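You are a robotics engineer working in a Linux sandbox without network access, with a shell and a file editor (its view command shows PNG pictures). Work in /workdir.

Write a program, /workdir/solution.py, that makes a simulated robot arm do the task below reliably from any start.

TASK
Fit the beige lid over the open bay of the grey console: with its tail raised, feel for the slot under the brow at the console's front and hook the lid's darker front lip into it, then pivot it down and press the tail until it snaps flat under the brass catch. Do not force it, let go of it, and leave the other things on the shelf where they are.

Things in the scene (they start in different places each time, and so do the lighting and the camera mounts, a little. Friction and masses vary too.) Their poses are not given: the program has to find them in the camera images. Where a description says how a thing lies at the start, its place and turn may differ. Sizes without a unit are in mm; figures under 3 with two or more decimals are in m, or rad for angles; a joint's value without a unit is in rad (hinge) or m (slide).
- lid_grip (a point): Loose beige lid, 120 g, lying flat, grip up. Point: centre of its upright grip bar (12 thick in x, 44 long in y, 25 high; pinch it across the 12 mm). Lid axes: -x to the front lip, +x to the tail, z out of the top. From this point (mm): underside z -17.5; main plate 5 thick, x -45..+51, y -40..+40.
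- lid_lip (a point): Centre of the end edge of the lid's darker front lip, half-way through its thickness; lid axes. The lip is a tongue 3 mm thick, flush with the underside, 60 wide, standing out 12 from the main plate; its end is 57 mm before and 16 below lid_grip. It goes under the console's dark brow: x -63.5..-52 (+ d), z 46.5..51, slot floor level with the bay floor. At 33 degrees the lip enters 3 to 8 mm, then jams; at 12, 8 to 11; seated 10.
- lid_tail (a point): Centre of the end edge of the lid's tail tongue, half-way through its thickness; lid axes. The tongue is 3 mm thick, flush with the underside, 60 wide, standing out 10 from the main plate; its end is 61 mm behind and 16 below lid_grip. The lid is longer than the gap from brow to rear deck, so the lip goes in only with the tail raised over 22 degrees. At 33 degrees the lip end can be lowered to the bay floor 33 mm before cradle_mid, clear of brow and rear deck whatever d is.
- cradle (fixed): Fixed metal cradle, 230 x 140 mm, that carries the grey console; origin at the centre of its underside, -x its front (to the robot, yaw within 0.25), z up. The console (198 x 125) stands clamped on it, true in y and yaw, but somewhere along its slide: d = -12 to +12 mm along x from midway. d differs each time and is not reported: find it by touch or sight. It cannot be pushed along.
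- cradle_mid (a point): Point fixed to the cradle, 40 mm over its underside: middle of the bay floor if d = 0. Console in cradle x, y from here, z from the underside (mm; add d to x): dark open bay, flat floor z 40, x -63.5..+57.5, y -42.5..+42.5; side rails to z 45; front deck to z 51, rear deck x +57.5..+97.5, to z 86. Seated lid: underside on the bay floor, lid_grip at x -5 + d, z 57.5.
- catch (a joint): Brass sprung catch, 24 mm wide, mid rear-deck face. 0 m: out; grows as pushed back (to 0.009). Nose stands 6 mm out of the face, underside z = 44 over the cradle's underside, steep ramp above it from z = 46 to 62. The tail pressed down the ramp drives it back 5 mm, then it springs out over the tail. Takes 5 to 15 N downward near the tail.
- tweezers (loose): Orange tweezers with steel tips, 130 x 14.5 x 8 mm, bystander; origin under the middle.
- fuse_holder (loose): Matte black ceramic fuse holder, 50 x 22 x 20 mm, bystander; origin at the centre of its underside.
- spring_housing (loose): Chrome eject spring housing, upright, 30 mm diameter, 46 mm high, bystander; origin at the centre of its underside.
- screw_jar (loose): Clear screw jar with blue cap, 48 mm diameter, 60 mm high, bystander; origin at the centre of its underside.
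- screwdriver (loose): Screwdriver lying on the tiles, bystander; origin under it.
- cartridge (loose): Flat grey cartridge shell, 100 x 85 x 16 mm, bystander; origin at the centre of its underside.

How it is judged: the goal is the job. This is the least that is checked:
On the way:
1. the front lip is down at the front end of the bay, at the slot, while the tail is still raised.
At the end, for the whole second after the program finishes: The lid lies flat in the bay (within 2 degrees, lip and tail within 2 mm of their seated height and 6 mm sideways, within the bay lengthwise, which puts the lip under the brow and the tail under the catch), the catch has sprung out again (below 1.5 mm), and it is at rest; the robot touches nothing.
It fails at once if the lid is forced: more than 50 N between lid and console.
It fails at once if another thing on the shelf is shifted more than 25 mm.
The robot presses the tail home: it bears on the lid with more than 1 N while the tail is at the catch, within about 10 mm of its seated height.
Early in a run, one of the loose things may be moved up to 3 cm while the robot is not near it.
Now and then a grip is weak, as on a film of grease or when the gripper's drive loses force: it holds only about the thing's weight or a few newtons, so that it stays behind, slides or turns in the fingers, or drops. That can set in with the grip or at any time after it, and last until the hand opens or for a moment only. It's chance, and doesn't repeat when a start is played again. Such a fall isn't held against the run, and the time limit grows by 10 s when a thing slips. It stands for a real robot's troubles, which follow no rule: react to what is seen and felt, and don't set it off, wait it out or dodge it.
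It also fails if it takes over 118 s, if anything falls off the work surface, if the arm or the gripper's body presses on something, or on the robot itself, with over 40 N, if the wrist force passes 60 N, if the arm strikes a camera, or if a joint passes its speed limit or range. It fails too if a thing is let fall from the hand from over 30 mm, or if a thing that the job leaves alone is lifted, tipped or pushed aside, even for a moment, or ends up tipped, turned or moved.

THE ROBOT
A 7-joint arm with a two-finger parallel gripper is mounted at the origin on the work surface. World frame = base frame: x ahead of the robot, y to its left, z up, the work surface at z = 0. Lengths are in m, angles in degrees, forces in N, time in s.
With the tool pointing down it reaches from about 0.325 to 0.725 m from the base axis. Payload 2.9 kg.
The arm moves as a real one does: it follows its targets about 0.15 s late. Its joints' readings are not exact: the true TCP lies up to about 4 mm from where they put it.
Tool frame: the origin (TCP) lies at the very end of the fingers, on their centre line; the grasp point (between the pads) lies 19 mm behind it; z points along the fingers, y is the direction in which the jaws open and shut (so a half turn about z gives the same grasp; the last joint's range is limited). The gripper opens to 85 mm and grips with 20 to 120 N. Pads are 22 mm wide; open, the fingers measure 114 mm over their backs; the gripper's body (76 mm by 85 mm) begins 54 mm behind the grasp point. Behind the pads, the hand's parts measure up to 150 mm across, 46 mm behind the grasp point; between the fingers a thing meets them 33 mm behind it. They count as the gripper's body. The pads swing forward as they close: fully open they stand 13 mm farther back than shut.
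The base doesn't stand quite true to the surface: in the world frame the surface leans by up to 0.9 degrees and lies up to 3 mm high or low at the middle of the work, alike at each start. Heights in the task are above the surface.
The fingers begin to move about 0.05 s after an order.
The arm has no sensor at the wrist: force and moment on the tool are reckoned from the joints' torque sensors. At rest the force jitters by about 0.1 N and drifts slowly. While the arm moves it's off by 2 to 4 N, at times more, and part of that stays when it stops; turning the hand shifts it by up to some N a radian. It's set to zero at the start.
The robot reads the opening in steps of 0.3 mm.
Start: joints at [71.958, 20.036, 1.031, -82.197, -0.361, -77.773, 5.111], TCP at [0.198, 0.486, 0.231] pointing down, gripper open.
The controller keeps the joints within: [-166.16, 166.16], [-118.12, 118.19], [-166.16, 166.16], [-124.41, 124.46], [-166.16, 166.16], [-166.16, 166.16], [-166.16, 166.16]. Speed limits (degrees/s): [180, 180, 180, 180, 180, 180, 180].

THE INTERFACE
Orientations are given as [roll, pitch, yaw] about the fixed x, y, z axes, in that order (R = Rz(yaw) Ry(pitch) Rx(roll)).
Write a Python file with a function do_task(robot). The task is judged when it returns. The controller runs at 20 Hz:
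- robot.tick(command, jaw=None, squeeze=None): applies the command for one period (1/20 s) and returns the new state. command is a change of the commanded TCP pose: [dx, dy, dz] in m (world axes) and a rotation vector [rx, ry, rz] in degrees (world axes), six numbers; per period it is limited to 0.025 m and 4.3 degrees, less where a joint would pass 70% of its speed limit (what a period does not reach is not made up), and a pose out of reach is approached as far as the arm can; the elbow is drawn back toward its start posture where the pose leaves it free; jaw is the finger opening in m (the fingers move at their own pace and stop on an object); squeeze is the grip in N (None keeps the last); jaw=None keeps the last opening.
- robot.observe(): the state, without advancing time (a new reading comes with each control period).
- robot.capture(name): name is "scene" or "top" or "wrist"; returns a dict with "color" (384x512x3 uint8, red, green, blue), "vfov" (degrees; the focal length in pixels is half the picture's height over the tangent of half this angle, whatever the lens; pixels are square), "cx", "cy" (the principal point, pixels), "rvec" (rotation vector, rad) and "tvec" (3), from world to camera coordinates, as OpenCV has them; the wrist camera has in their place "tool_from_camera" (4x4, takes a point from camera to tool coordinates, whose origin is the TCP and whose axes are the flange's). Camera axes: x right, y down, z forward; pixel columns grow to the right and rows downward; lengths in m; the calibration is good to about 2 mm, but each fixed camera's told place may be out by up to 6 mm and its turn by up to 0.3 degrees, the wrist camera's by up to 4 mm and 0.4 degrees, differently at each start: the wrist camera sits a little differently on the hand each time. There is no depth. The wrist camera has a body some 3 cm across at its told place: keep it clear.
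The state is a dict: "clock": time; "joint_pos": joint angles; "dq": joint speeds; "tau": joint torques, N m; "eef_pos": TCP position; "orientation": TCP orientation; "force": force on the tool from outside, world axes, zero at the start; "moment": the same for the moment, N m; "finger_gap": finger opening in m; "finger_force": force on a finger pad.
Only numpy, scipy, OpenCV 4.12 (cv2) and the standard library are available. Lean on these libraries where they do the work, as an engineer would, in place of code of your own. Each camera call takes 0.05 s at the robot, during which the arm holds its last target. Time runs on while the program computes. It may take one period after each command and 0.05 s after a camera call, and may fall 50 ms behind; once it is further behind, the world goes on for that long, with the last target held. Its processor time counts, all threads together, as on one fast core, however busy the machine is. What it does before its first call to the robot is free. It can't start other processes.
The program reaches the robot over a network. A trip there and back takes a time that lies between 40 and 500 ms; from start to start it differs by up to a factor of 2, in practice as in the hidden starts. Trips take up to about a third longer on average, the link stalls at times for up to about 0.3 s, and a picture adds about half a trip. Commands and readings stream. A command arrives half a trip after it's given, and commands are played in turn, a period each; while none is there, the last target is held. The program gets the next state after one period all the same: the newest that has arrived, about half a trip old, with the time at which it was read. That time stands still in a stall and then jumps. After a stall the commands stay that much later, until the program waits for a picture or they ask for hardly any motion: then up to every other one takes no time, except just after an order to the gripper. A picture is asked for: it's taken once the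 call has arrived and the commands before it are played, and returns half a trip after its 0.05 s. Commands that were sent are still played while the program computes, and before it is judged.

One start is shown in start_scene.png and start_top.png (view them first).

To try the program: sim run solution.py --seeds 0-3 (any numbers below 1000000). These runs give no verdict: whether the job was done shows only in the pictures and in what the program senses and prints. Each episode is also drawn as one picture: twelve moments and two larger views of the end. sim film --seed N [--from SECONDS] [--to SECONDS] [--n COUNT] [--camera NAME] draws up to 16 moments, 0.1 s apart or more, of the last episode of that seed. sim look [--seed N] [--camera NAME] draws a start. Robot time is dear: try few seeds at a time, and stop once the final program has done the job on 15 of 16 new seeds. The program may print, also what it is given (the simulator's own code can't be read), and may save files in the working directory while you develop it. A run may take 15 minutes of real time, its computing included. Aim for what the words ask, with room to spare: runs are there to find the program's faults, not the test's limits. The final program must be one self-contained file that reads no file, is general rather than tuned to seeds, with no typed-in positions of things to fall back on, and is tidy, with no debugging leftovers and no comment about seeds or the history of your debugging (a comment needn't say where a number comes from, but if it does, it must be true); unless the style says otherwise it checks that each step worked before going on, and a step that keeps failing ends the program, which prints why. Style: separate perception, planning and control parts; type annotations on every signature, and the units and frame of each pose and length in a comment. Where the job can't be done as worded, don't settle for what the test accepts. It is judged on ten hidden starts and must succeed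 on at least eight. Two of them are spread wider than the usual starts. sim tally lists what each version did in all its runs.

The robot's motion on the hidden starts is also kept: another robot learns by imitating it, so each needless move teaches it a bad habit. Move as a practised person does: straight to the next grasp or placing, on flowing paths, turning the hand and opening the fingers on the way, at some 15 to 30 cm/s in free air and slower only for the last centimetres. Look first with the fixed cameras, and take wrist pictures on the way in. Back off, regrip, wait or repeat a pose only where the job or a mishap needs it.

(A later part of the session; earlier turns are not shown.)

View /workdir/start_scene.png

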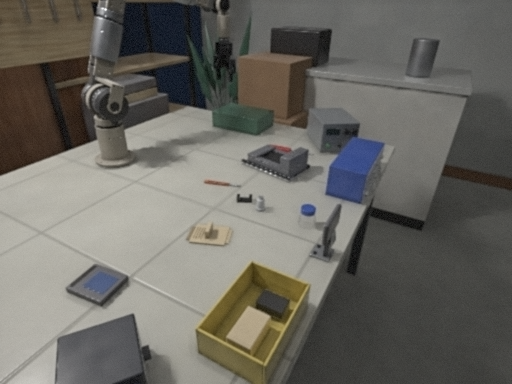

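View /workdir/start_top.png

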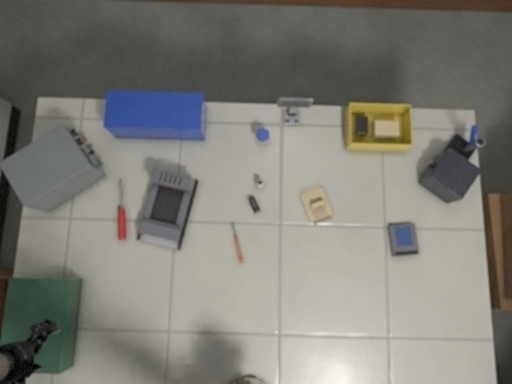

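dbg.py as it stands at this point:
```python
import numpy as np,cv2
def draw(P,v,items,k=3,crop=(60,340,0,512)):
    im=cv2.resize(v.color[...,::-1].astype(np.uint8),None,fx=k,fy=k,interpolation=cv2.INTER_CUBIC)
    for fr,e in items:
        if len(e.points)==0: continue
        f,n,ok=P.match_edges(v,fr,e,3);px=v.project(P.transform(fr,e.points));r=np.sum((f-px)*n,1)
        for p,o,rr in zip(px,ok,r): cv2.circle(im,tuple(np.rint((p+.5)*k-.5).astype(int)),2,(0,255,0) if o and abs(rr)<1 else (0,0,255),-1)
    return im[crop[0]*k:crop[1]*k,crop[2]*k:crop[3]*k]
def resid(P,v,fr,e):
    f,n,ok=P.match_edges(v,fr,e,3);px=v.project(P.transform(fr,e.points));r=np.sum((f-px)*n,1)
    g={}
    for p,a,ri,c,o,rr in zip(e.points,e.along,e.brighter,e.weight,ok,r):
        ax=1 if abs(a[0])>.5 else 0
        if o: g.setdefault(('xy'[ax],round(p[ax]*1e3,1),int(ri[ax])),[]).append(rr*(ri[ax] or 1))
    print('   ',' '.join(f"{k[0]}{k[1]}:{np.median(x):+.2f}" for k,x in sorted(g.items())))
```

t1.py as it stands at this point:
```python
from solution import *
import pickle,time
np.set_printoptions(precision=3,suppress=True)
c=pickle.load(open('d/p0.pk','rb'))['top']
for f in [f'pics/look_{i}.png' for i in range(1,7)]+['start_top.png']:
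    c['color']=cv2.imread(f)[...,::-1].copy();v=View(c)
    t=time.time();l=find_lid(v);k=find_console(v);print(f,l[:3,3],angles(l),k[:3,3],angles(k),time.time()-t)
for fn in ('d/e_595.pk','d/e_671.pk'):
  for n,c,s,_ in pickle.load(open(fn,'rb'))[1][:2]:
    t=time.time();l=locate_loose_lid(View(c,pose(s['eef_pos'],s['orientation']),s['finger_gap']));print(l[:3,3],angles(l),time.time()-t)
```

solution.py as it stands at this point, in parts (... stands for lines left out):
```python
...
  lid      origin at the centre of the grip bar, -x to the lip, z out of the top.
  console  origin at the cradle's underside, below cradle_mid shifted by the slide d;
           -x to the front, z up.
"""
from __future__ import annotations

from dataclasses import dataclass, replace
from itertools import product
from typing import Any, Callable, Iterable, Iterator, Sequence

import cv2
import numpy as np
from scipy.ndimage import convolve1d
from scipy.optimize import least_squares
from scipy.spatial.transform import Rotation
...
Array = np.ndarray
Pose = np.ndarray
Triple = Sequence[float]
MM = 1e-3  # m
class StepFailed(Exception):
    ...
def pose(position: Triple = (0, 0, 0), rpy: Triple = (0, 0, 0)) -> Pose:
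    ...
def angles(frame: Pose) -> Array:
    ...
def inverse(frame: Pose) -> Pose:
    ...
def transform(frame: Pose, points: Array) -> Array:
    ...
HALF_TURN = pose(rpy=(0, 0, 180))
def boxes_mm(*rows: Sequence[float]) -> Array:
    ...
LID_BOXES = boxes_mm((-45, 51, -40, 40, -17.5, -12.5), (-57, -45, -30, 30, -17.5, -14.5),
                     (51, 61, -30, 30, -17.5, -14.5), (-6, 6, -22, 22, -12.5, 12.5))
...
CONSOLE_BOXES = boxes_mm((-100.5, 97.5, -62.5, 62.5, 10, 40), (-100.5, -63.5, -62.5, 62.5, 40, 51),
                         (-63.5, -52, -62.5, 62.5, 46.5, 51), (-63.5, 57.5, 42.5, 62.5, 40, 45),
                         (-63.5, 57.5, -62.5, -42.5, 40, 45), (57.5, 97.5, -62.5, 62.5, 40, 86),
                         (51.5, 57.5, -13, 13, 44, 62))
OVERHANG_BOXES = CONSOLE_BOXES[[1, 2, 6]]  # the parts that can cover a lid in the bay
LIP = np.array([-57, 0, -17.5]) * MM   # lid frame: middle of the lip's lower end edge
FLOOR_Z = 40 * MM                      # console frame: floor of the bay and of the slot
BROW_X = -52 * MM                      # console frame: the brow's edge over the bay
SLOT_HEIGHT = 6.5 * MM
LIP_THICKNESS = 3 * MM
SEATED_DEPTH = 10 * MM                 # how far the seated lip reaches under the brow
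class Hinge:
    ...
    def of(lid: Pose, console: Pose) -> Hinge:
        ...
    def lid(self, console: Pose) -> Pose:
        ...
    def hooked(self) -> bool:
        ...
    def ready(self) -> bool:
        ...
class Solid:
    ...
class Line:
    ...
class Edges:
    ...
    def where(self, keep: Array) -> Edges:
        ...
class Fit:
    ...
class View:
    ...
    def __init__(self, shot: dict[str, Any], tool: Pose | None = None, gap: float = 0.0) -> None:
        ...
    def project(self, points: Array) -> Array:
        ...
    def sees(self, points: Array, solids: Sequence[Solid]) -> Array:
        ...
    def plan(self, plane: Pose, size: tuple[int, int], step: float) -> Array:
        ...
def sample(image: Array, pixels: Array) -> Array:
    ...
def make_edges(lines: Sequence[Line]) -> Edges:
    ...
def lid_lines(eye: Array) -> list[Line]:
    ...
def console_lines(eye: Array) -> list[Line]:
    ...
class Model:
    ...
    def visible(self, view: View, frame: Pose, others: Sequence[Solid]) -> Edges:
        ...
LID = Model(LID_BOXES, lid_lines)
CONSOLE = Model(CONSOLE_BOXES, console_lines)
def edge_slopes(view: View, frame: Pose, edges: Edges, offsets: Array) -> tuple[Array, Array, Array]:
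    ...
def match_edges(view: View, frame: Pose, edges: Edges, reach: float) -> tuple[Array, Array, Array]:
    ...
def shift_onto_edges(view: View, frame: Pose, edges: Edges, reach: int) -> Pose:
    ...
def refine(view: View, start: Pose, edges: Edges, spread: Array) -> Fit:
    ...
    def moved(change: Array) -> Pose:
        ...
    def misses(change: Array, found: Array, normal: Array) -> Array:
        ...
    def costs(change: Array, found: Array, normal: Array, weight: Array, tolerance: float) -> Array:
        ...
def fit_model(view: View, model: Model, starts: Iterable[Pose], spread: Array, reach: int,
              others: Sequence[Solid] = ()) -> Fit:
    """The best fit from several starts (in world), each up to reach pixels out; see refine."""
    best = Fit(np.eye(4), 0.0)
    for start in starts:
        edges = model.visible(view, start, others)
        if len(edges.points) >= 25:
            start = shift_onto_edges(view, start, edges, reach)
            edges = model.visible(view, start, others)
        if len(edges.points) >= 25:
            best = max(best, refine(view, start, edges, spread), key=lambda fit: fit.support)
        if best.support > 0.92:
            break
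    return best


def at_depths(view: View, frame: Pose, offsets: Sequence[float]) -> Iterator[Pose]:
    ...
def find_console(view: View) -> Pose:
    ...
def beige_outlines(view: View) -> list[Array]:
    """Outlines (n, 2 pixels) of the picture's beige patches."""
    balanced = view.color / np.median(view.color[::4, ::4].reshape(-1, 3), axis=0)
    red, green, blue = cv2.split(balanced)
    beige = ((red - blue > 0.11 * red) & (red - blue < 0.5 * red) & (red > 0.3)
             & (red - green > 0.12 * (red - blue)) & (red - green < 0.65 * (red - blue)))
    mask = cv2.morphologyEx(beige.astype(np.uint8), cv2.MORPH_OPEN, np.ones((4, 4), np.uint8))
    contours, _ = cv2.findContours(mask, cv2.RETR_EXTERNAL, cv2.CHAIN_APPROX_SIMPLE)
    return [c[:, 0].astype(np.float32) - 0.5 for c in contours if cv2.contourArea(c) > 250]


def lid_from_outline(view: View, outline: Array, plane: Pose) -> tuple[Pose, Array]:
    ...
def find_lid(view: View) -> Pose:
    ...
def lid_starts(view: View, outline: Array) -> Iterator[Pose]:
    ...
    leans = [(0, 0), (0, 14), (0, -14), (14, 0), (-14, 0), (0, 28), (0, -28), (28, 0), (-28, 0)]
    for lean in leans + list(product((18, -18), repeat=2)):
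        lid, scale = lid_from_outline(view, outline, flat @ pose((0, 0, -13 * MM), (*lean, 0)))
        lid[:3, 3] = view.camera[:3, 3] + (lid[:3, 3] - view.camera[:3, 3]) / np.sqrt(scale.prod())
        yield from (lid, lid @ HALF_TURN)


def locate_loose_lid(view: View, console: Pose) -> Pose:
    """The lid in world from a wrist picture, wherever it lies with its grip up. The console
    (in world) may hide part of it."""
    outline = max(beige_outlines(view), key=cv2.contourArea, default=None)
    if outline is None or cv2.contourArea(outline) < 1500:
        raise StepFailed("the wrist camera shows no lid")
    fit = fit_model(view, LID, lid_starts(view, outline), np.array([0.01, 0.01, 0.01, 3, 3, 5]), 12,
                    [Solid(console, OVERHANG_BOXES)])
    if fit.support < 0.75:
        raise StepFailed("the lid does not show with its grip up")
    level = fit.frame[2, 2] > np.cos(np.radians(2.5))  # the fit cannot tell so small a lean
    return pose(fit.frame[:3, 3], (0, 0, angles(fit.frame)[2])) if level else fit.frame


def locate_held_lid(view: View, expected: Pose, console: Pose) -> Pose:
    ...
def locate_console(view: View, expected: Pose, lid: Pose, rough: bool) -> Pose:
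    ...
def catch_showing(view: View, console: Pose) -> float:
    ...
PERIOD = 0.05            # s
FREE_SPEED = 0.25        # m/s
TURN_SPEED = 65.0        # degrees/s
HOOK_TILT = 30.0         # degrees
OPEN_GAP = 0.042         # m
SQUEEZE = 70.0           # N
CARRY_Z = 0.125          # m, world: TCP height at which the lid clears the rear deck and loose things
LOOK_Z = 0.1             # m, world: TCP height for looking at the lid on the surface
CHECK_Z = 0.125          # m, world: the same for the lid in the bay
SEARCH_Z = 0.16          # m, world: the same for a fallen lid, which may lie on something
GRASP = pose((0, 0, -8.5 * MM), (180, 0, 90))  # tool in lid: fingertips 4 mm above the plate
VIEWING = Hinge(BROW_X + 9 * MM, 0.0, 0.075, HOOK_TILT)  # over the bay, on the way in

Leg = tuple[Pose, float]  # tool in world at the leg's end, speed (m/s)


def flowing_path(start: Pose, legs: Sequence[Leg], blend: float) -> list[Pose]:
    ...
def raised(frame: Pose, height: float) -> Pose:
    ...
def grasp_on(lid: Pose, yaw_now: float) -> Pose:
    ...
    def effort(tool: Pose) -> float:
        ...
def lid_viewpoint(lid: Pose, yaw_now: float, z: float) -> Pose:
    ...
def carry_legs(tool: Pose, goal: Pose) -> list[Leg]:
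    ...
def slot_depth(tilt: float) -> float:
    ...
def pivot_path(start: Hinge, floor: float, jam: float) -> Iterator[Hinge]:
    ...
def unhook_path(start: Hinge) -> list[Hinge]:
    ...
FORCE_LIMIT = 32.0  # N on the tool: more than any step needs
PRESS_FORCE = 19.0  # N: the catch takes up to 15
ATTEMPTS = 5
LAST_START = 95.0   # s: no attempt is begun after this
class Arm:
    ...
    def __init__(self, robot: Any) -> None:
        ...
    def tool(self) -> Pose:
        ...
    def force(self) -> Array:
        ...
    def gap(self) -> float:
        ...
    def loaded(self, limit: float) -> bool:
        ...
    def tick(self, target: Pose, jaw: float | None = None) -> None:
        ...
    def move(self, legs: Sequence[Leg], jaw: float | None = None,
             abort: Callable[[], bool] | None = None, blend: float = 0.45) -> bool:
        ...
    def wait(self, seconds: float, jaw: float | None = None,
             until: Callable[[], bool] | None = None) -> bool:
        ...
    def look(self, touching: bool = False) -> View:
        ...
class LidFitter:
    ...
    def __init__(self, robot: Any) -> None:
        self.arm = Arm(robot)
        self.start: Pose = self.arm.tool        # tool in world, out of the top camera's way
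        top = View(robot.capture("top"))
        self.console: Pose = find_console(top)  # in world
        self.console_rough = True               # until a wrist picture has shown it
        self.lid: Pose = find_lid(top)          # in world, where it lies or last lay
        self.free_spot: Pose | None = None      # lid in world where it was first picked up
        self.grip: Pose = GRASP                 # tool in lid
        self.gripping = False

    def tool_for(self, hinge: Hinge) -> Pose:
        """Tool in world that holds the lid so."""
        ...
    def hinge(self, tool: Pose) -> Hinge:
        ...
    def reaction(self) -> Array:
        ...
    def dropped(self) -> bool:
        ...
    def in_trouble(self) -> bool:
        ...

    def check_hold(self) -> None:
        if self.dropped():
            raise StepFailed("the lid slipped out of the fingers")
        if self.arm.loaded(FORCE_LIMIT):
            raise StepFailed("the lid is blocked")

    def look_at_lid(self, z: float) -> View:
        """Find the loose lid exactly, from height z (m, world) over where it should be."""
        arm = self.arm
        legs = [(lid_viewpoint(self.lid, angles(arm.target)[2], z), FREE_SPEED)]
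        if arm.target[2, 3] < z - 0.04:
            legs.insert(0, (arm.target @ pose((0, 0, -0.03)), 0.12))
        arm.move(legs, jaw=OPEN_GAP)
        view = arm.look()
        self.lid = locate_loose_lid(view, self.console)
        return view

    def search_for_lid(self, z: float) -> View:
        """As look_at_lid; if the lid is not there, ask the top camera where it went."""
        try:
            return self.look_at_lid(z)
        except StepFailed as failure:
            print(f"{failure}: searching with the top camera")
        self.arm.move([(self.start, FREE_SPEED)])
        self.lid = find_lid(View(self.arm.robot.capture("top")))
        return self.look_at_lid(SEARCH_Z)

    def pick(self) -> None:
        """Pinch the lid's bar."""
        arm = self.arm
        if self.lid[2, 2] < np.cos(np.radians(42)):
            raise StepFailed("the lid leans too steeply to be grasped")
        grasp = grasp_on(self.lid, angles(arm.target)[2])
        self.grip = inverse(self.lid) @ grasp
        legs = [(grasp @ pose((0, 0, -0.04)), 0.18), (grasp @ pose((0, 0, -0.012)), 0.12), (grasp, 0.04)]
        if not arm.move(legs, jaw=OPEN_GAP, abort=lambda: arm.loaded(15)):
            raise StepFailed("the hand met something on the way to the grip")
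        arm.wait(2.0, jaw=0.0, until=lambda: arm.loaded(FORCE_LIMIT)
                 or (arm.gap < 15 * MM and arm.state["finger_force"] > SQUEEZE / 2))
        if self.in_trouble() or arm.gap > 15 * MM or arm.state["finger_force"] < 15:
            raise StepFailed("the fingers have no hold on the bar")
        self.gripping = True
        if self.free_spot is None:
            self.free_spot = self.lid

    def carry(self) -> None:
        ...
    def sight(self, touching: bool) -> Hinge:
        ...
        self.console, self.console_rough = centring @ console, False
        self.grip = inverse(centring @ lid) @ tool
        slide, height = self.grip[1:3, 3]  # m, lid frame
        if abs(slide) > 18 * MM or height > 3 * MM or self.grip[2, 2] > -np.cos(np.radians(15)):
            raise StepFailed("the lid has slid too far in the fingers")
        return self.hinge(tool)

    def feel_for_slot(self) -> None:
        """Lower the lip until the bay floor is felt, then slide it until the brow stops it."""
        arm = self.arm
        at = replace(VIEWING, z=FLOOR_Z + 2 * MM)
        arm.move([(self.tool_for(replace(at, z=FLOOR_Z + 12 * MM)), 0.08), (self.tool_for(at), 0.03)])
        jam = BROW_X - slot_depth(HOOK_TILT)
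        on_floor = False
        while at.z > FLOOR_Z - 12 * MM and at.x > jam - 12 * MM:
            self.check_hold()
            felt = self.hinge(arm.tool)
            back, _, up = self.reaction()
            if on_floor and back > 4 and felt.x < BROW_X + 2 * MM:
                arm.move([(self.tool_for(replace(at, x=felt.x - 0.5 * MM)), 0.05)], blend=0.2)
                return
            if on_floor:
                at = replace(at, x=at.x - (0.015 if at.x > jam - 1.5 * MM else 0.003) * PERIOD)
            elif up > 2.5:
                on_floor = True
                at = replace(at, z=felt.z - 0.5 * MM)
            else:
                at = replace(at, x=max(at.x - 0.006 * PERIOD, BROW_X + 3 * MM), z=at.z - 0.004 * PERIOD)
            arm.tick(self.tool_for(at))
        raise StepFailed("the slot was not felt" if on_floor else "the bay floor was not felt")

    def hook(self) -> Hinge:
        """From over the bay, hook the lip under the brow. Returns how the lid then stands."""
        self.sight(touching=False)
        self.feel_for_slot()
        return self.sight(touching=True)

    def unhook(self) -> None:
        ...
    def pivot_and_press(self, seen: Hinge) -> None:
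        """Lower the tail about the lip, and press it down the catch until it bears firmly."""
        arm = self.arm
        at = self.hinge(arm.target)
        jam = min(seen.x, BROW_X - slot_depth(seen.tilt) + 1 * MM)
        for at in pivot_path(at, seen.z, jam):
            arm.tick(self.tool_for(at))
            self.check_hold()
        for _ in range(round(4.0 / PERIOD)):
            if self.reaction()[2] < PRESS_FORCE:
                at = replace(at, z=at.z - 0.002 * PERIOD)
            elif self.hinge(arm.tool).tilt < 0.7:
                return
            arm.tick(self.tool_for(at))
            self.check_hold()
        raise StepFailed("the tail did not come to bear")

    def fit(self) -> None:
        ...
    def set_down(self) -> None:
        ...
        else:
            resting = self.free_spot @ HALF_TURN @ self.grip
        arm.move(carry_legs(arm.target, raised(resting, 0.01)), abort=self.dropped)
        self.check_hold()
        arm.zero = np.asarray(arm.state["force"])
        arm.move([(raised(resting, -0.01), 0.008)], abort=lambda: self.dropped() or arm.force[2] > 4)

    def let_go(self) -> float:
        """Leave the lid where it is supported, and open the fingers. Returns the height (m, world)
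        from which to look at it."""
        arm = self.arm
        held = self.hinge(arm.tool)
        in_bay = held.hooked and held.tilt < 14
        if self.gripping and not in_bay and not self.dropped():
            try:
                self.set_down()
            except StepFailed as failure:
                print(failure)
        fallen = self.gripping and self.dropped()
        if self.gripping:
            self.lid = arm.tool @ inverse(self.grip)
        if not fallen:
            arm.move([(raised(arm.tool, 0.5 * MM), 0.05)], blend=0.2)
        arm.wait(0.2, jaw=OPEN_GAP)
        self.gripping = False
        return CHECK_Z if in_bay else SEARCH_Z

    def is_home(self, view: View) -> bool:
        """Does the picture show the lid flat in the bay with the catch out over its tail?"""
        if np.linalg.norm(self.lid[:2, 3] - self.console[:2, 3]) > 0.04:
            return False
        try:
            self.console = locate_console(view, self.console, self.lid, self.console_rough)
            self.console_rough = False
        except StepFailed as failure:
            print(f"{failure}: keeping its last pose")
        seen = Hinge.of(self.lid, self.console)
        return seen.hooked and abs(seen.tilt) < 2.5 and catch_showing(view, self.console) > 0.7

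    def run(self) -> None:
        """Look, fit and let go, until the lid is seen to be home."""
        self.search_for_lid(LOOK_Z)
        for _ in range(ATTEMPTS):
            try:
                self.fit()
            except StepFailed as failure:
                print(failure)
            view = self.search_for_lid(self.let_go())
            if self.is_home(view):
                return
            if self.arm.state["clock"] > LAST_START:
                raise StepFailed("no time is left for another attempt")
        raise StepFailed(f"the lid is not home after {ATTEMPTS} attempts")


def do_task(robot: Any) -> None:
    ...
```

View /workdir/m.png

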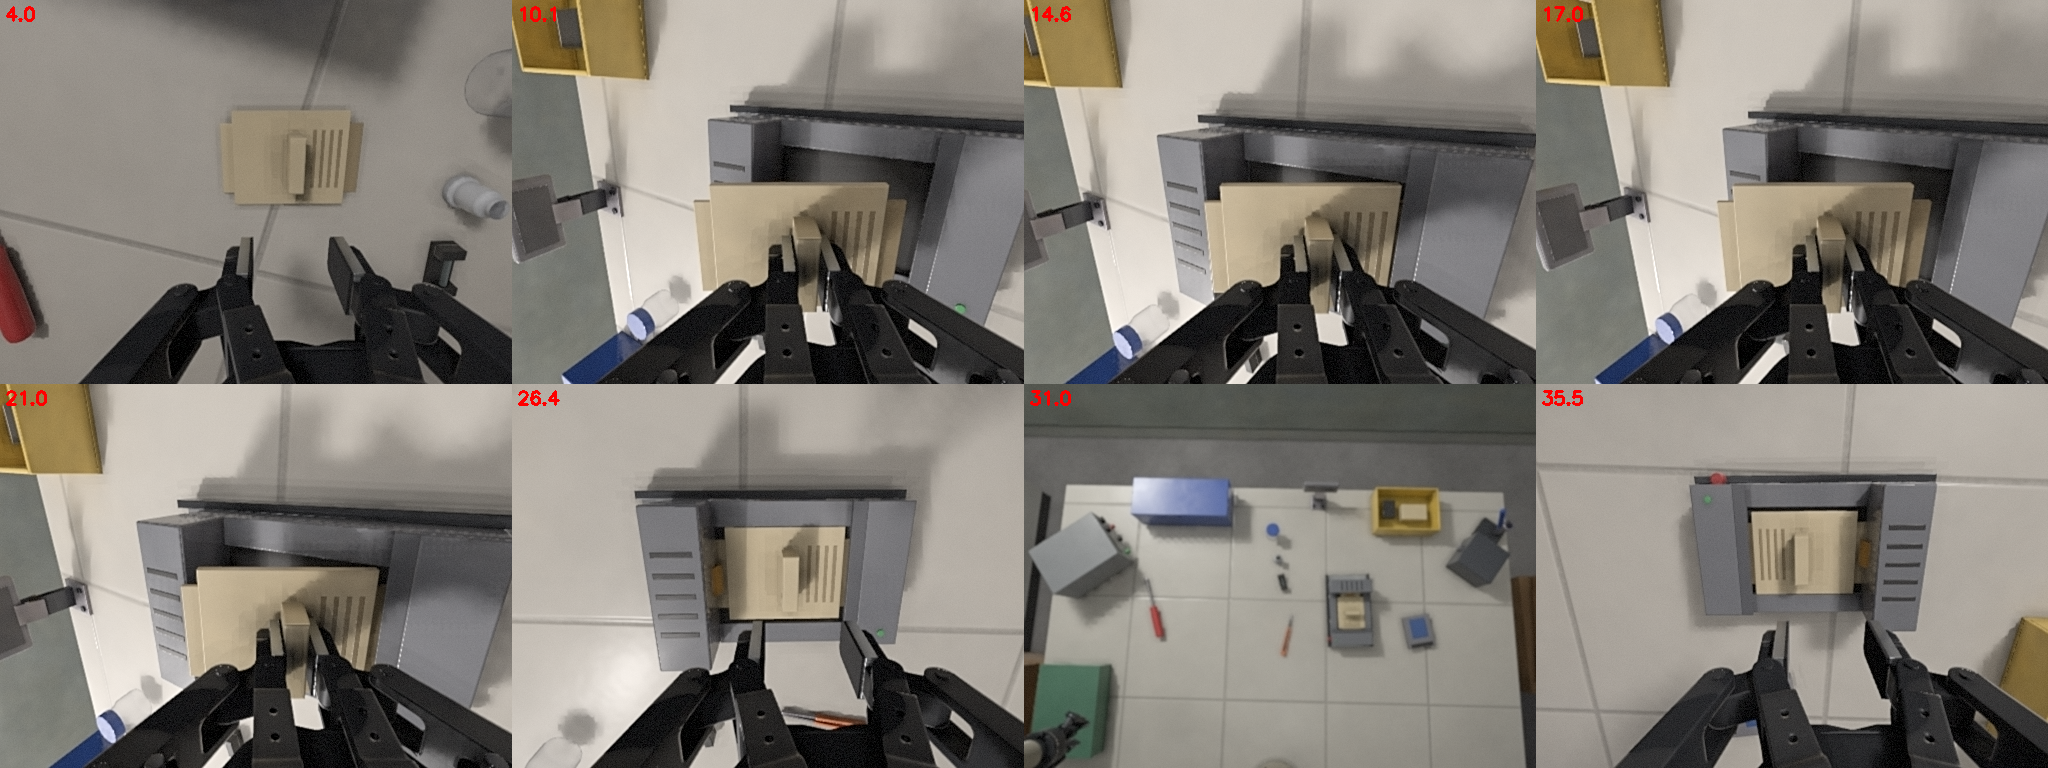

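```bash
cd /workdir; cat > t8.py <<'E'
from solution import *
import pickle,time,sys
import solution as P
from dbg import *
np.set_printoptions(precision=2,suppress=True,linewidth=200)
H=lambda h:'[%6.1f %5.1f %5.1f t%5.1f r%4.1f y%4.1f]'%(h.x*1e3,h.y*1e3,h.z*1e3,h.tilt,h.roll,h.yaw)
s0,shots,log,(C,G)=pickle.load(open(sys.argv[1],'rb'))
i=[k for k,l in enumerate(log) if l[1]==0][0]
for l in log[i+8:i+36:2]: print(l[2]['force'],l[2]['finger_gap'],l[2]['finger_force'])
ims=[]
for k in map(int,sys.argv[2:]):
    n,c,s,_=shots[k];T=pose(s['eef_pos'],s['orientation']);v=View(c,T,s['finger_gap'])
    l=locate_held_lid(v,T@inverse(G) if s['finger_gap']<.02 else Hinge(-.062,0,.04,0).lid(C),C);kk=locate_console(v,C,l,False)
    el=LID.visible(v,l,[Solid(C,OVERHANG_BOXES)]);ec=CONSOLE.visible(v,kk,[Solid(l,LID_BOXES+np.array([-2,2])*MM)])
    print(H(Hinge.of(l,kk)));resid(P,v,l,el);resid(P,v,kk,ec)
    ims.append(draw(P,v,[(l,el),(kk,ec)],3,(100,300,110,512)))
cv2.imwrite('m.png',np.vstack(ims))
E
python3 t8.py d/r_82773.pk 2 3 6
python3 - <<'E'
from solution import *
import pickle
c=pickle.load(open('/workdir/d/p0.pk','rb'))['top'];c['color']=cv2.imread('/workdir/pics/look_3.png')[...,::-1].copy();v=View(c)
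for o in beige_outlines(v): print(o.mean(0),cv2.contourArea(o),lid_from_outline(v,o,pose((0,0,.005)))[1])
b=v.color/np.median(v.color[::4,::4].reshape(-1,3),axis=0);print(np.median(v.color[::4,::4].reshape(-1,3),axis=0),v.color[205,165:200:3],((b[...,0]-b[...,2])/b[...,0])[205,160:200:2].round(2))
E
```

View /workdir/m.png

```text
[ 1.58 -1.33 -1.1 ] 0.037176999999999995 0.0
[ 1.54 -1.2  -1.4 ] 0.022372 0.0
[ 1.36 -1.22 -1.  ] 0.010528 69.41993594169617
[ 0.94 -1.23  4.82] 0.010528 70.45331954956055
[ 1.22 -0.86  7.61] 0.010528 70.74803709983826
[ 1.74 -1.54  3.46] 0.011186 38.69868993759155
[ 2.18 -1.21  3.47] 0.011186 36.08714997768402
[ 2.14 -1.36  3.53] 0.011186 36.01476788520813
[ 2.25 -0.9  -1.35] 0.011186 35.28110682964325
[ 0.81 -0.77 -2.08] 0.011186 35.17465353012085
[ 0.02 -0.92 -2.85] 0.011186 35.16833245754242
[ 0.46 -0.74 -2.54] 0.011186 35.18284857273102
[-0.2  -1.58 -2.85] 0.011186 35.17516493797302
[ 0.83 -2.05 -1.35] 0.011186 35.18763542175293
[ -40.1   2.8  81.5 t 28.2 r-1.7 y 2.1]
    x-57.0:-0.06 x-45.0:+0.09 x-45.0:+0.09 x-39.5:-0.14 x-36.5:-0.02 x-32.5:-0.07 x-29.5:+0.14 x-25.5:+0.27 x-22.5:-0.38 x-18.5:+0.05 x-15.5:-0.39 x51.0:+0.08 x61.0:-0.03 y-40.0:+1.79 y-30.0:+1.07 y-25.0:-0.01
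    x-100.5:+0.02 x-64.2:+0.11 x-52.0:-0.06 x57.5:+0.59 x97.5:-0.10 y-42.5:-0.00
[ -58.9  -3.2  43.1 t 29.1 r-0.6 y 0.5]
    x-45.0:-0.08 x-45.0:+0.10 x-39.5:-0.07 x-36.5:-0.15 x-32.5:+0.14 x-29.5:-0.14 x-25.5:+0.07 x-22.5:-0.61 x-18.5:-0.05 x-15.5:-0.18 x51.0:+0.34 x61.0:+0.01 y-40.0:+1.96 y-30.0:+1.21 y-25.0:+0.04
    x-100.5:-0.03 x-64.2:-0.01 x57.5:-0.08 x97.5:-0.01 y-42.5:+0.02
[ -60.0  -2.5  42.2 t  0.4 r 0.4 y 0.1]
    x-45.0:+0.22 x-45.0:-0.00 x-39.5:-0.06 x-36.5:+0.02 x-32.5:+0.01 x-29.5:-0.03 x-25.5:+0.14 x-22.5:-0.04 x-18.5:-0.06 x-15.5:-0.01 x51.0:+0.02 x61.0:+0.01 y-40.0:-0.73 y-30.0:-0.41 y-25.0:+0.00 y25.0:-0.14 y30.0:-0.36 y40.0:+0.43
    x-100.5:-0.18 x-64.2:+0.49 x-52.0:-0.18 x57.5:+0.10 x97.5:-0.03 y-42.5:+0.04 y42.5:+0.60 y62.5:+0.05
[495.80768 287.36154] 422.0 [1.80993808 0.71822529]
[176.91539 208.4077 ] 365.5 [0.71711233 0.83725681]
[485.14706 207.82353] 340.0 [0.91613045 1.11875753]
[371.07693 133.26923] 464.0 [0.89131165 0.76104903]
[354.57843 143.85294] 675.0 [2.08750528 1.63628788]
[119. 113. 114.] [[159. 147. 123.]
 [152. 139. 114.]
 [146. 133. 109.]
 [142. 130. 106.]
 [171. 159. 134.]
 [122. 112.  91.]
 [ 81.  72.  53.]
 [143. 132. 109.]
 [165. 153. 127.]
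 [164. 152. 126.]
 [153. 142. 118.]
 [143. 134. 116.]] [0.11 0.19 0.2  0.21 0.22 0.22 0.23 0.22 0.19 0.18 0.22 0.31 0.28 0.2
 0.19 0.2  0.2  0.2  0.19 0.15]
<stdin>:5: RuntimeWarning: divide by zero encountered in divide
<stdin>:5: RuntimeWarning: invalid value encountered in divide
```

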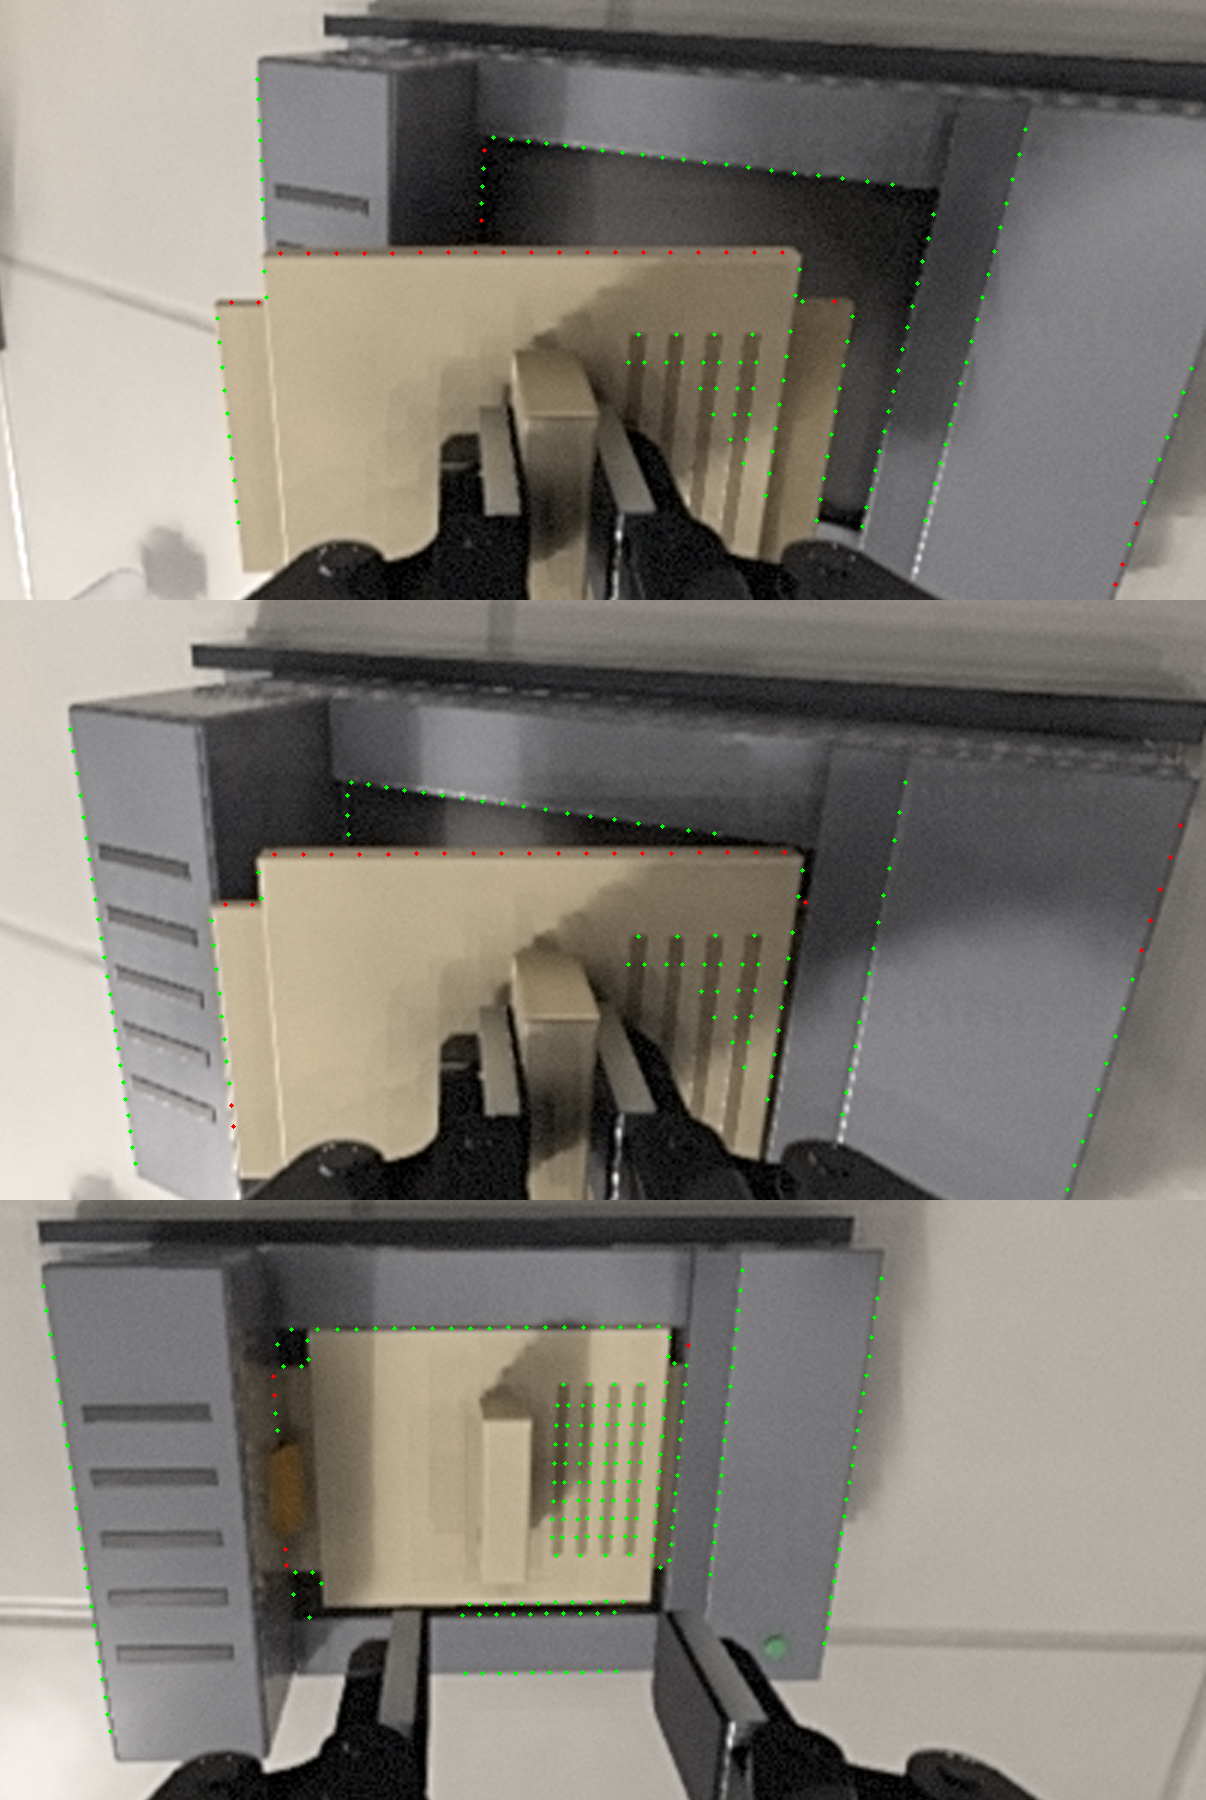

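```bash
cd /workdir; python3 - <<'E'
s=open('solution.py').read()
def R(a,b):
    global s
    assert a in s,a
    s=s.replace(a,b)
def between(a,b,new):
    global s
    i=s.index(a);j=s.index(b,i) if b else len(s);s=s[:i]+new+s[j:]
between("    balanced = view.color","    mask = cv2.morph",'''    colors = view.color[::4, ::4].reshape(-1, 3)
    tiles = np.median(colors[colors.sum(1) >= np.median(colors.sum(1))], axis=0)
    red, green, blue = cv2.split(view.color / tiles)
    warmth = red - blue
    beige = ((red > 0.25) & (warmth > 0.11 * red) & (warmth < 0.48 * red)
             & (red - green > 0.1 * warmth) & (red - green < 0.65 * warmth))
''')
between("def locate_loose_lid","    if fit.support < 0.75",'''def locate_loose_lid(view: View, console: Pose, left_at: Pose | None = None) -> Pose:
    """The lid in world from a wrist picture, wherever it lies with its grip up. The console may
    hide part of it; left_at is where the hand left it, if it did (both in world)."""
    outlines = sorted((o for o in beige_outlines(view) if cv2.contourArea(o) > 1500),
                      key=lambda o: np.linalg.norm(o.mean(0) - view.intrinsics[:2, 2]))
    starts = chain([] if left_at is None else at_depths(view, left_at, (0, -0.007)),
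                   *(lid_starts(view, outline) for outline in outlines[:2]))
    fit = fit_model(view, LID, starts, np.array([0.01, 0.01, 0.01, 3, 3, 5]), 12,
                    [Solid(console, OVERHANG_BOXES)])
''')
R("the lid does not show with its grip up","the wrist camera shows no lid with its grip up")
R("import product","import chain, product")
R("if best.support > 0.92:","if best.support > 0.88:")
R("(0, 0, -8.5 * MM), (180, 0, 90))  # tool in lid: fingertips 4 mm","(0, 0, -7.5 * MM), (180, 0, 90))  # tool in lid: fingertips 5 mm")
R("def look_at_lid(self, z: float) -> View:","def look_at_lid(self, z: float, left_at: Pose | None = None) -> View:")
R('''over where it should be."""''','''over where it should be.
        left_at is where the hand left it (in world), if it did."""''')
R("locate_loose_lid(view, self.console)","locate_loose_lid(view, self.console, left_at)")
R("def search_for_lid(self, z: float) -> View:","def search_for_lid(self, z: float, left_at: Pose | None = None) -> View:")
R("return self.look_at_lid(z)","return self.look_at_lid(z, left_at)")
R('arm.state["finger_force"] > SQUEEZE / 2','arm.state["finger_force"] > 20')
R('arm.state["finger_force"] < 15','arm.state["finger_force"] < 20')
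between("    def feel_for_slot","    def hook",'''    def hold_at(self, hinge: Hinge) -> None:
        """Command the held lid to stand so for one period. Friction drags the arm sideways, so
        the command is trimmed until the measured lid is in the middle of the bay."""
        drift = self.hinge(self.arm.tool).y
        self.trim = float(np.clip(self.trim - 0.6 * drift * PERIOD, -2.5 * MM, 2.5 * MM))
        self.arm.tick(self.tool_for(replace(hinge, y=hinge.y + self.trim)))
        self.check_hold()

    def feel_for_floor(self) -> Hinge:
        """Lower the lip behind the brow until the bay floor is felt. Returns where that is."""
        at = replace(VIEWING, z=FLOOR_Z + 2.5 * MM)
        self.arm.move([(self.tool_for(replace(at, z=FLOOR_Z + 12 * MM)), 0.08), (self.tool_for(at), 0.03)],
                      blend=0.3)
        self.trim = 0.0
        while at.z > FLOOR_Z - 12 * MM:
            felt = self.hinge(self.arm.tool)
            if self.reaction()[2] > 2.5 and felt.z < FLOOR_Z + 15 * MM:
                return replace(at, z=felt.z)
            at = replace(at, x=max(at.x - 0.006 * PERIOD, BROW_X + 4 * MM), z=at.z - 0.004 * PERIOD)
            if felt.z > FLOOR_Z + 8 * MM:
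                self.trim = 0.0  # the reading is still from the way down
            self.hold_at(at)
        raise StepFailed("the bay floor was not felt")

    def feel_for_slot(self, at: Hinge) -> None:
        """Slide the lip along the floor from at, under the brow, until the slot stops it."""
        jam = BROW_X - slot_depth(HOOK_TILT)
        drag = 0.0  # N: floor friction and the reading's drift
        while at.x > jam - 12 * MM:
            felt, back = self.hinge(self.arm.tool), self.reaction()[0]
            if felt.x > BROW_X + 2 * MM:
                drag = back
            elif back > drag + (3.0 if felt.x < BROW_X - 2 * MM else 6.0):
                eased = replace(at, x=max(at.x, felt.x - 1 * MM), y=self.trim)
                self.arm.move([(self.tool_for(eased), 0.05)], blend=0.1)
                return
            at = replace(at, x=at.x - (0.016 if at.x > jam - 1.5 * MM else 0.003) * PERIOD)
            self.hold_at(at)
        raise StepFailed("the slot was not felt")

''')
R("self.feel_for_slot()","self.feel_for_slot(self.feel_for_floor())")
R("        self.gripping = False\n\n    def tool_for","        self.gripping = False\n        self.trim = 0.0                         # m, console y: added to the commanded lid\n\n    def tool_for")
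R('''        at = self.hinge(arm.target)
        jam =''','''        at = self.hinge(arm.target)
        self.trim = 0.0
        jam =''')
s=s.replace('''            arm.tick(self.tool_for(at))
            self.check_hold()
''','''            self.hold_at(at)
''')
between("    def let_go","    def is_home",'''    def let_go(self) -> View:
        """Leave the lid where it is supported, open the fingers, draw back and look at it."""
        arm = self.arm
        held = self.hinge(arm.tool)
        in_bay = held.hooked and held.tilt < 14
        if self.gripping and not in_bay and not self.dropped():
            try:
                self.set_down()
            except StepFailed as failure:
                print(failure)
        if self.gripping:
            self.lid = arm.tool @ inverse(self.grip)
        if in_bay or not (self.gripping and self.dropped()):
            arm.move([(raised(arm.tool, 2 * MM), 0.05)], blend=0.1)
            arm.wait(0.15)
        arm.wait(0.2, jaw=OPEN_GAP)
        self.gripping = False
        return self.search_for_lid(CHECK_Z, self.lid) if in_bay else self.search_for_lid(SEARCH_Z)

''')
R('''            view = self.search_for_lid(self.let_go())
            if self.is_home(view):''','''            if self.is_home(self.let_go()):''')
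open('solution.py','w').write(s)
E
sed -i 's/_jobs.append(s);_i(s,r);s.keep=None/_jobs.append(s);s.keep=None;_i(s,r)/' rec.txt
mkdir -p looks; for s in $(seq 100 139); do p=$(sim look --seed $s --camera top | awk '{print $2}'); mv $p looks/t$s.png; done
cat > t1.py <<'E'
from solution import *
import pickle,time,glob
np.set_printoptions(precision=2,suppress=True)
c=pickle.load(open('d/p0.pk','rb'))['top'];ims=[]
for f in [f'pics/look_{i}.png' for i in (3,5)]+sorted(glob.glob('looks/*.png')):
    c['color']=cv2.imread(f)[...,::-1].copy();v=View(c);im=cv2.imread(f)
    try:
        l=find_lid(v);k=find_console(v)
        sc=sorted([(round(np.abs(np.log(lid_from_outline(v,o,pose((0,0,.005)))[1])).sum(),2),round(np.linalg.norm(lid_from_outline(v,o,pose((0,0,.005)))[0][:2,3]),2)) for o in beige_outlines(v)])
        print(f,l[:2,3],angles(l)[2].round(),k[:2,3],angles(k)[2].round(),np.array(sc[:2]).tolist())
        for fr,b in ((l,[(-.059,-.04,-.013),(.059,-.04,-.013),(.059,.04,-.013),(-.059,.04,-.013)]),(k,[(-.052,-.0425,.045),(.0575,-.0425,.045),(.0575,.0425,.045),(-.052,.0425,.045)])):
            cv2.polylines(im,[v.project(transform(fr,np.array(b))).round().astype('i')],True,(0,0,255))
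    except StepFailed as e: print(f,e)
    ims.append(im[110:290,110:430])
cv2.imwrite('m.png',np.vstack([np.hstack(ims[i:i+6]) for i in range(0,42,6)]))
E
python3 t1.py
```

View /workdir/m.png

```text
pics/look_3.png [0.62 0.24] 107.0 [ 0.57 -0.26] -16.0 [[0.09, 0.67], [0.84, 0.93]]
pics/look_5.png [ 0.65 -0.14] 87.0 [0.6  0.19] -20.0 [[0.1, 0.66], [0.49, 0.92]]
looks/t100.png [ 0.55 -0.06] 144.0 [0.62 0.32] -12.0 [[0.04, 0.56], [0.08, 0.96]]
looks/t101.png [ 0.56 -0.32] 52.0 [0.59 0.27] 0.0 [[0.02, 0.65], [0.33, 1.0]]
looks/t102.png [0.64 0.16] 43.0 [ 0.49 -0.23] -8.0 [[0.04, 0.66], [0.22, 0.95]]
looks/t103.png [ 0.6  -0.08] 87.0 [0.51 0.12] 8.0 [[0.02, 0.61], [1.46, 0.9]]
looks/t104.png [0.57 0.21] 114.0 [ 0.59 -0.14] -12.0 [[0.07, 0.61], [0.36, 0.97]]
looks/t105.png [0.59 0.14] 31.0 [ 0.43 -0.38] -20.0 [[0.03, 0.61], [1.61, 0.96]]
looks/t106.png [0.61 0.24] 47.0 [ 0.64 -0.19] 0.0 [[0.11, 0.66], [0.25, 0.97]]
looks/t107.png [ 0.65 -0.25] 72.0 [0.57 0.2 ] 4.0 [[0.03, 0.69], [0.21, 0.96]]
looks/t108.png [ 0.49 -0.24] 28.0 [0.45 0.22] -8.0 [[0.07, 0.55], [0.25, 0.95]]
looks/t109.png [ 0.48 -0.07] 83.0 [0.53 0.22] -8.0 [[0.05, 0.49], [0.42, 0.96]]
looks/t110.png [ 0.56 -0.15] 135.0 [0.63 0.26] -4.0 [[0.14, 0.58], [1.55, 0.96]]
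looks/t111.png [ 0.62 -0.28] 82.0 [0.54 0.31] 4.0 [[0.06, 0.68], [0.48, 0.95]]
looks/t112.png [0.56 0.28] 5.0 [ 0.61 -0.19] -16.0 [[0.05, 0.63], [1.35, 0.88]]
looks/t113.png [ 0.45 -0.25] 66.0 [0.65 0.2 ] 0.0 [[0.09, 0.52], [0.39, 0.96]]
looks/t114.png [ 0.49 -0.34] 121.0 [ 0.5  -0.48] 4.0 [[0.12, 0.59], [0.45, 0.99]]
looks/t115.png [ 0.53 -0.23] 45.0 [ 0.51 -0.38] 24.0 [[0.03, 0.58], [0.3, 1.0]]
looks/t116.png [0.66 0.2 ] 56.0 [ 0.56 -0.28] 12.0 [[0.06, 0.68], [1.29, 0.91]]
looks/t117.png [0.62 0.1 ] 138.0 [ 0.45 -0.45] -12.0 [[0.01, 0.63], [1.35, 0.88]]
looks/t118.png [0.6  0.18] 21.0 [ 0.53 -0.24] -8.0 [[0.08, 0.63], [1.12, 0.95]]
looks/t119.png [0.58 0.12] 104.0 [ 0.47 -0.4 ] 0.0 [[0.04, 0.6], [0.35, 0.99]]
looks/t120.png [0.52 0.13] 88.0 [ 0.64 -0.14] 4.0 [[0.08, 0.54], [0.48, 0.96]]
looks/t121.png [0.51 0.27] 15.0 [ 0.53 -0.24] 4.0 [[0.01, 0.58], [0.28, 0.95]]
looks/t122.png [0.55 0.2 ] 87.0 [ 0.59 -0.32] -12.0 [[0.14, 0.58], [1.37, 0.9]]
looks/t123.png [ 0.5  -0.19] 102.0 [0.51 0.13] -12.0 [[0.05, 0.53], [0.36, 0.95]]
looks/t124.png [ 0.65 -0.1 ] 103.0 [0.57 0.2 ] 4.0 [[0.02, 0.65], [0.33, 0.98]]
looks/t125.png [ 0.59 -0.1 ] 62.0 [0.61 0.17] -8.0 [[0.03, 0.6], [0.26, 0.99]]
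looks/t126.png [ 0.64 -0.19] 60.0 [ 0.53 -0.39] 4.0 [[0.03, 0.67], [0.27, 0.98]]
looks/t127.png [ 0.47 -0.11] 125.0 [ 0.44 -0.39] 4.0 [[0.04, 0.48], [1.48, 0.86]]
looks/t128.png [ 0.53 -0.07] 7.0 [0.67 0.3 ] -4.0 [[0.03, 0.54], [0.46, 0.98]]
looks/t129.png [0.52 0.31] 144.0 [ 0.59 -0.22] 8.0 [[0.05, 0.6], [0.42, 0.97]]
looks/t130.png [0.5  0.28] 118.0 [ 0.47 -0.24] -4.0 [[0.05, 0.57], [0.5, 0.93]]
looks/t131.png [ 0.55 -0.14] 143.0 [0.65 0.23] -12.0 [[0.02, 0.57], [0.45, 0.99]]
looks/t132.png [ 0.54 -0.18] 101.0 [ 0.49 -0.36] 12.0 [[0.02, 0.57], [0.72, 0.96]]
looks/t133.png [0.52 0.17] 40.0 [ 0.49 -0.26] -8.0 [[0.11, 0.55], [0.42, 0.9]]
looks/t134.png [0.53 0.27] 50.0 [ 0.51 -0.13] 4.0 [[0.01, 0.59], [0.27, 0.96]]
looks/t135.png [0.59 0.27] 16.0 [ 0.57 -0.32] 12.0 [[0.03, 0.65], [0.37, 0.96]]
looks/t136.png [0.52 0.31] 64.0 [ 0.53 -0.11] -4.0 [[0.07, 0.61], [0.5, 0.98]]
looks/t137.png [ 0.64 -0.13] 150.0 [ 0.51 -0.39] 24.0 [[0.04, 0.66], [0.24, 0.99]]
looks/t138.png [0.58 0.3 ] 91.0 [ 0.63 -0.24] 8.0 [[0.09, 0.65], [0.47, 1.35]]
looks/t139.png [ 0.51 -0.14] 177.0 [ 0.51 -0.37] -16.0 [[0.03, 0.53], [0.22, 0.95]]
```

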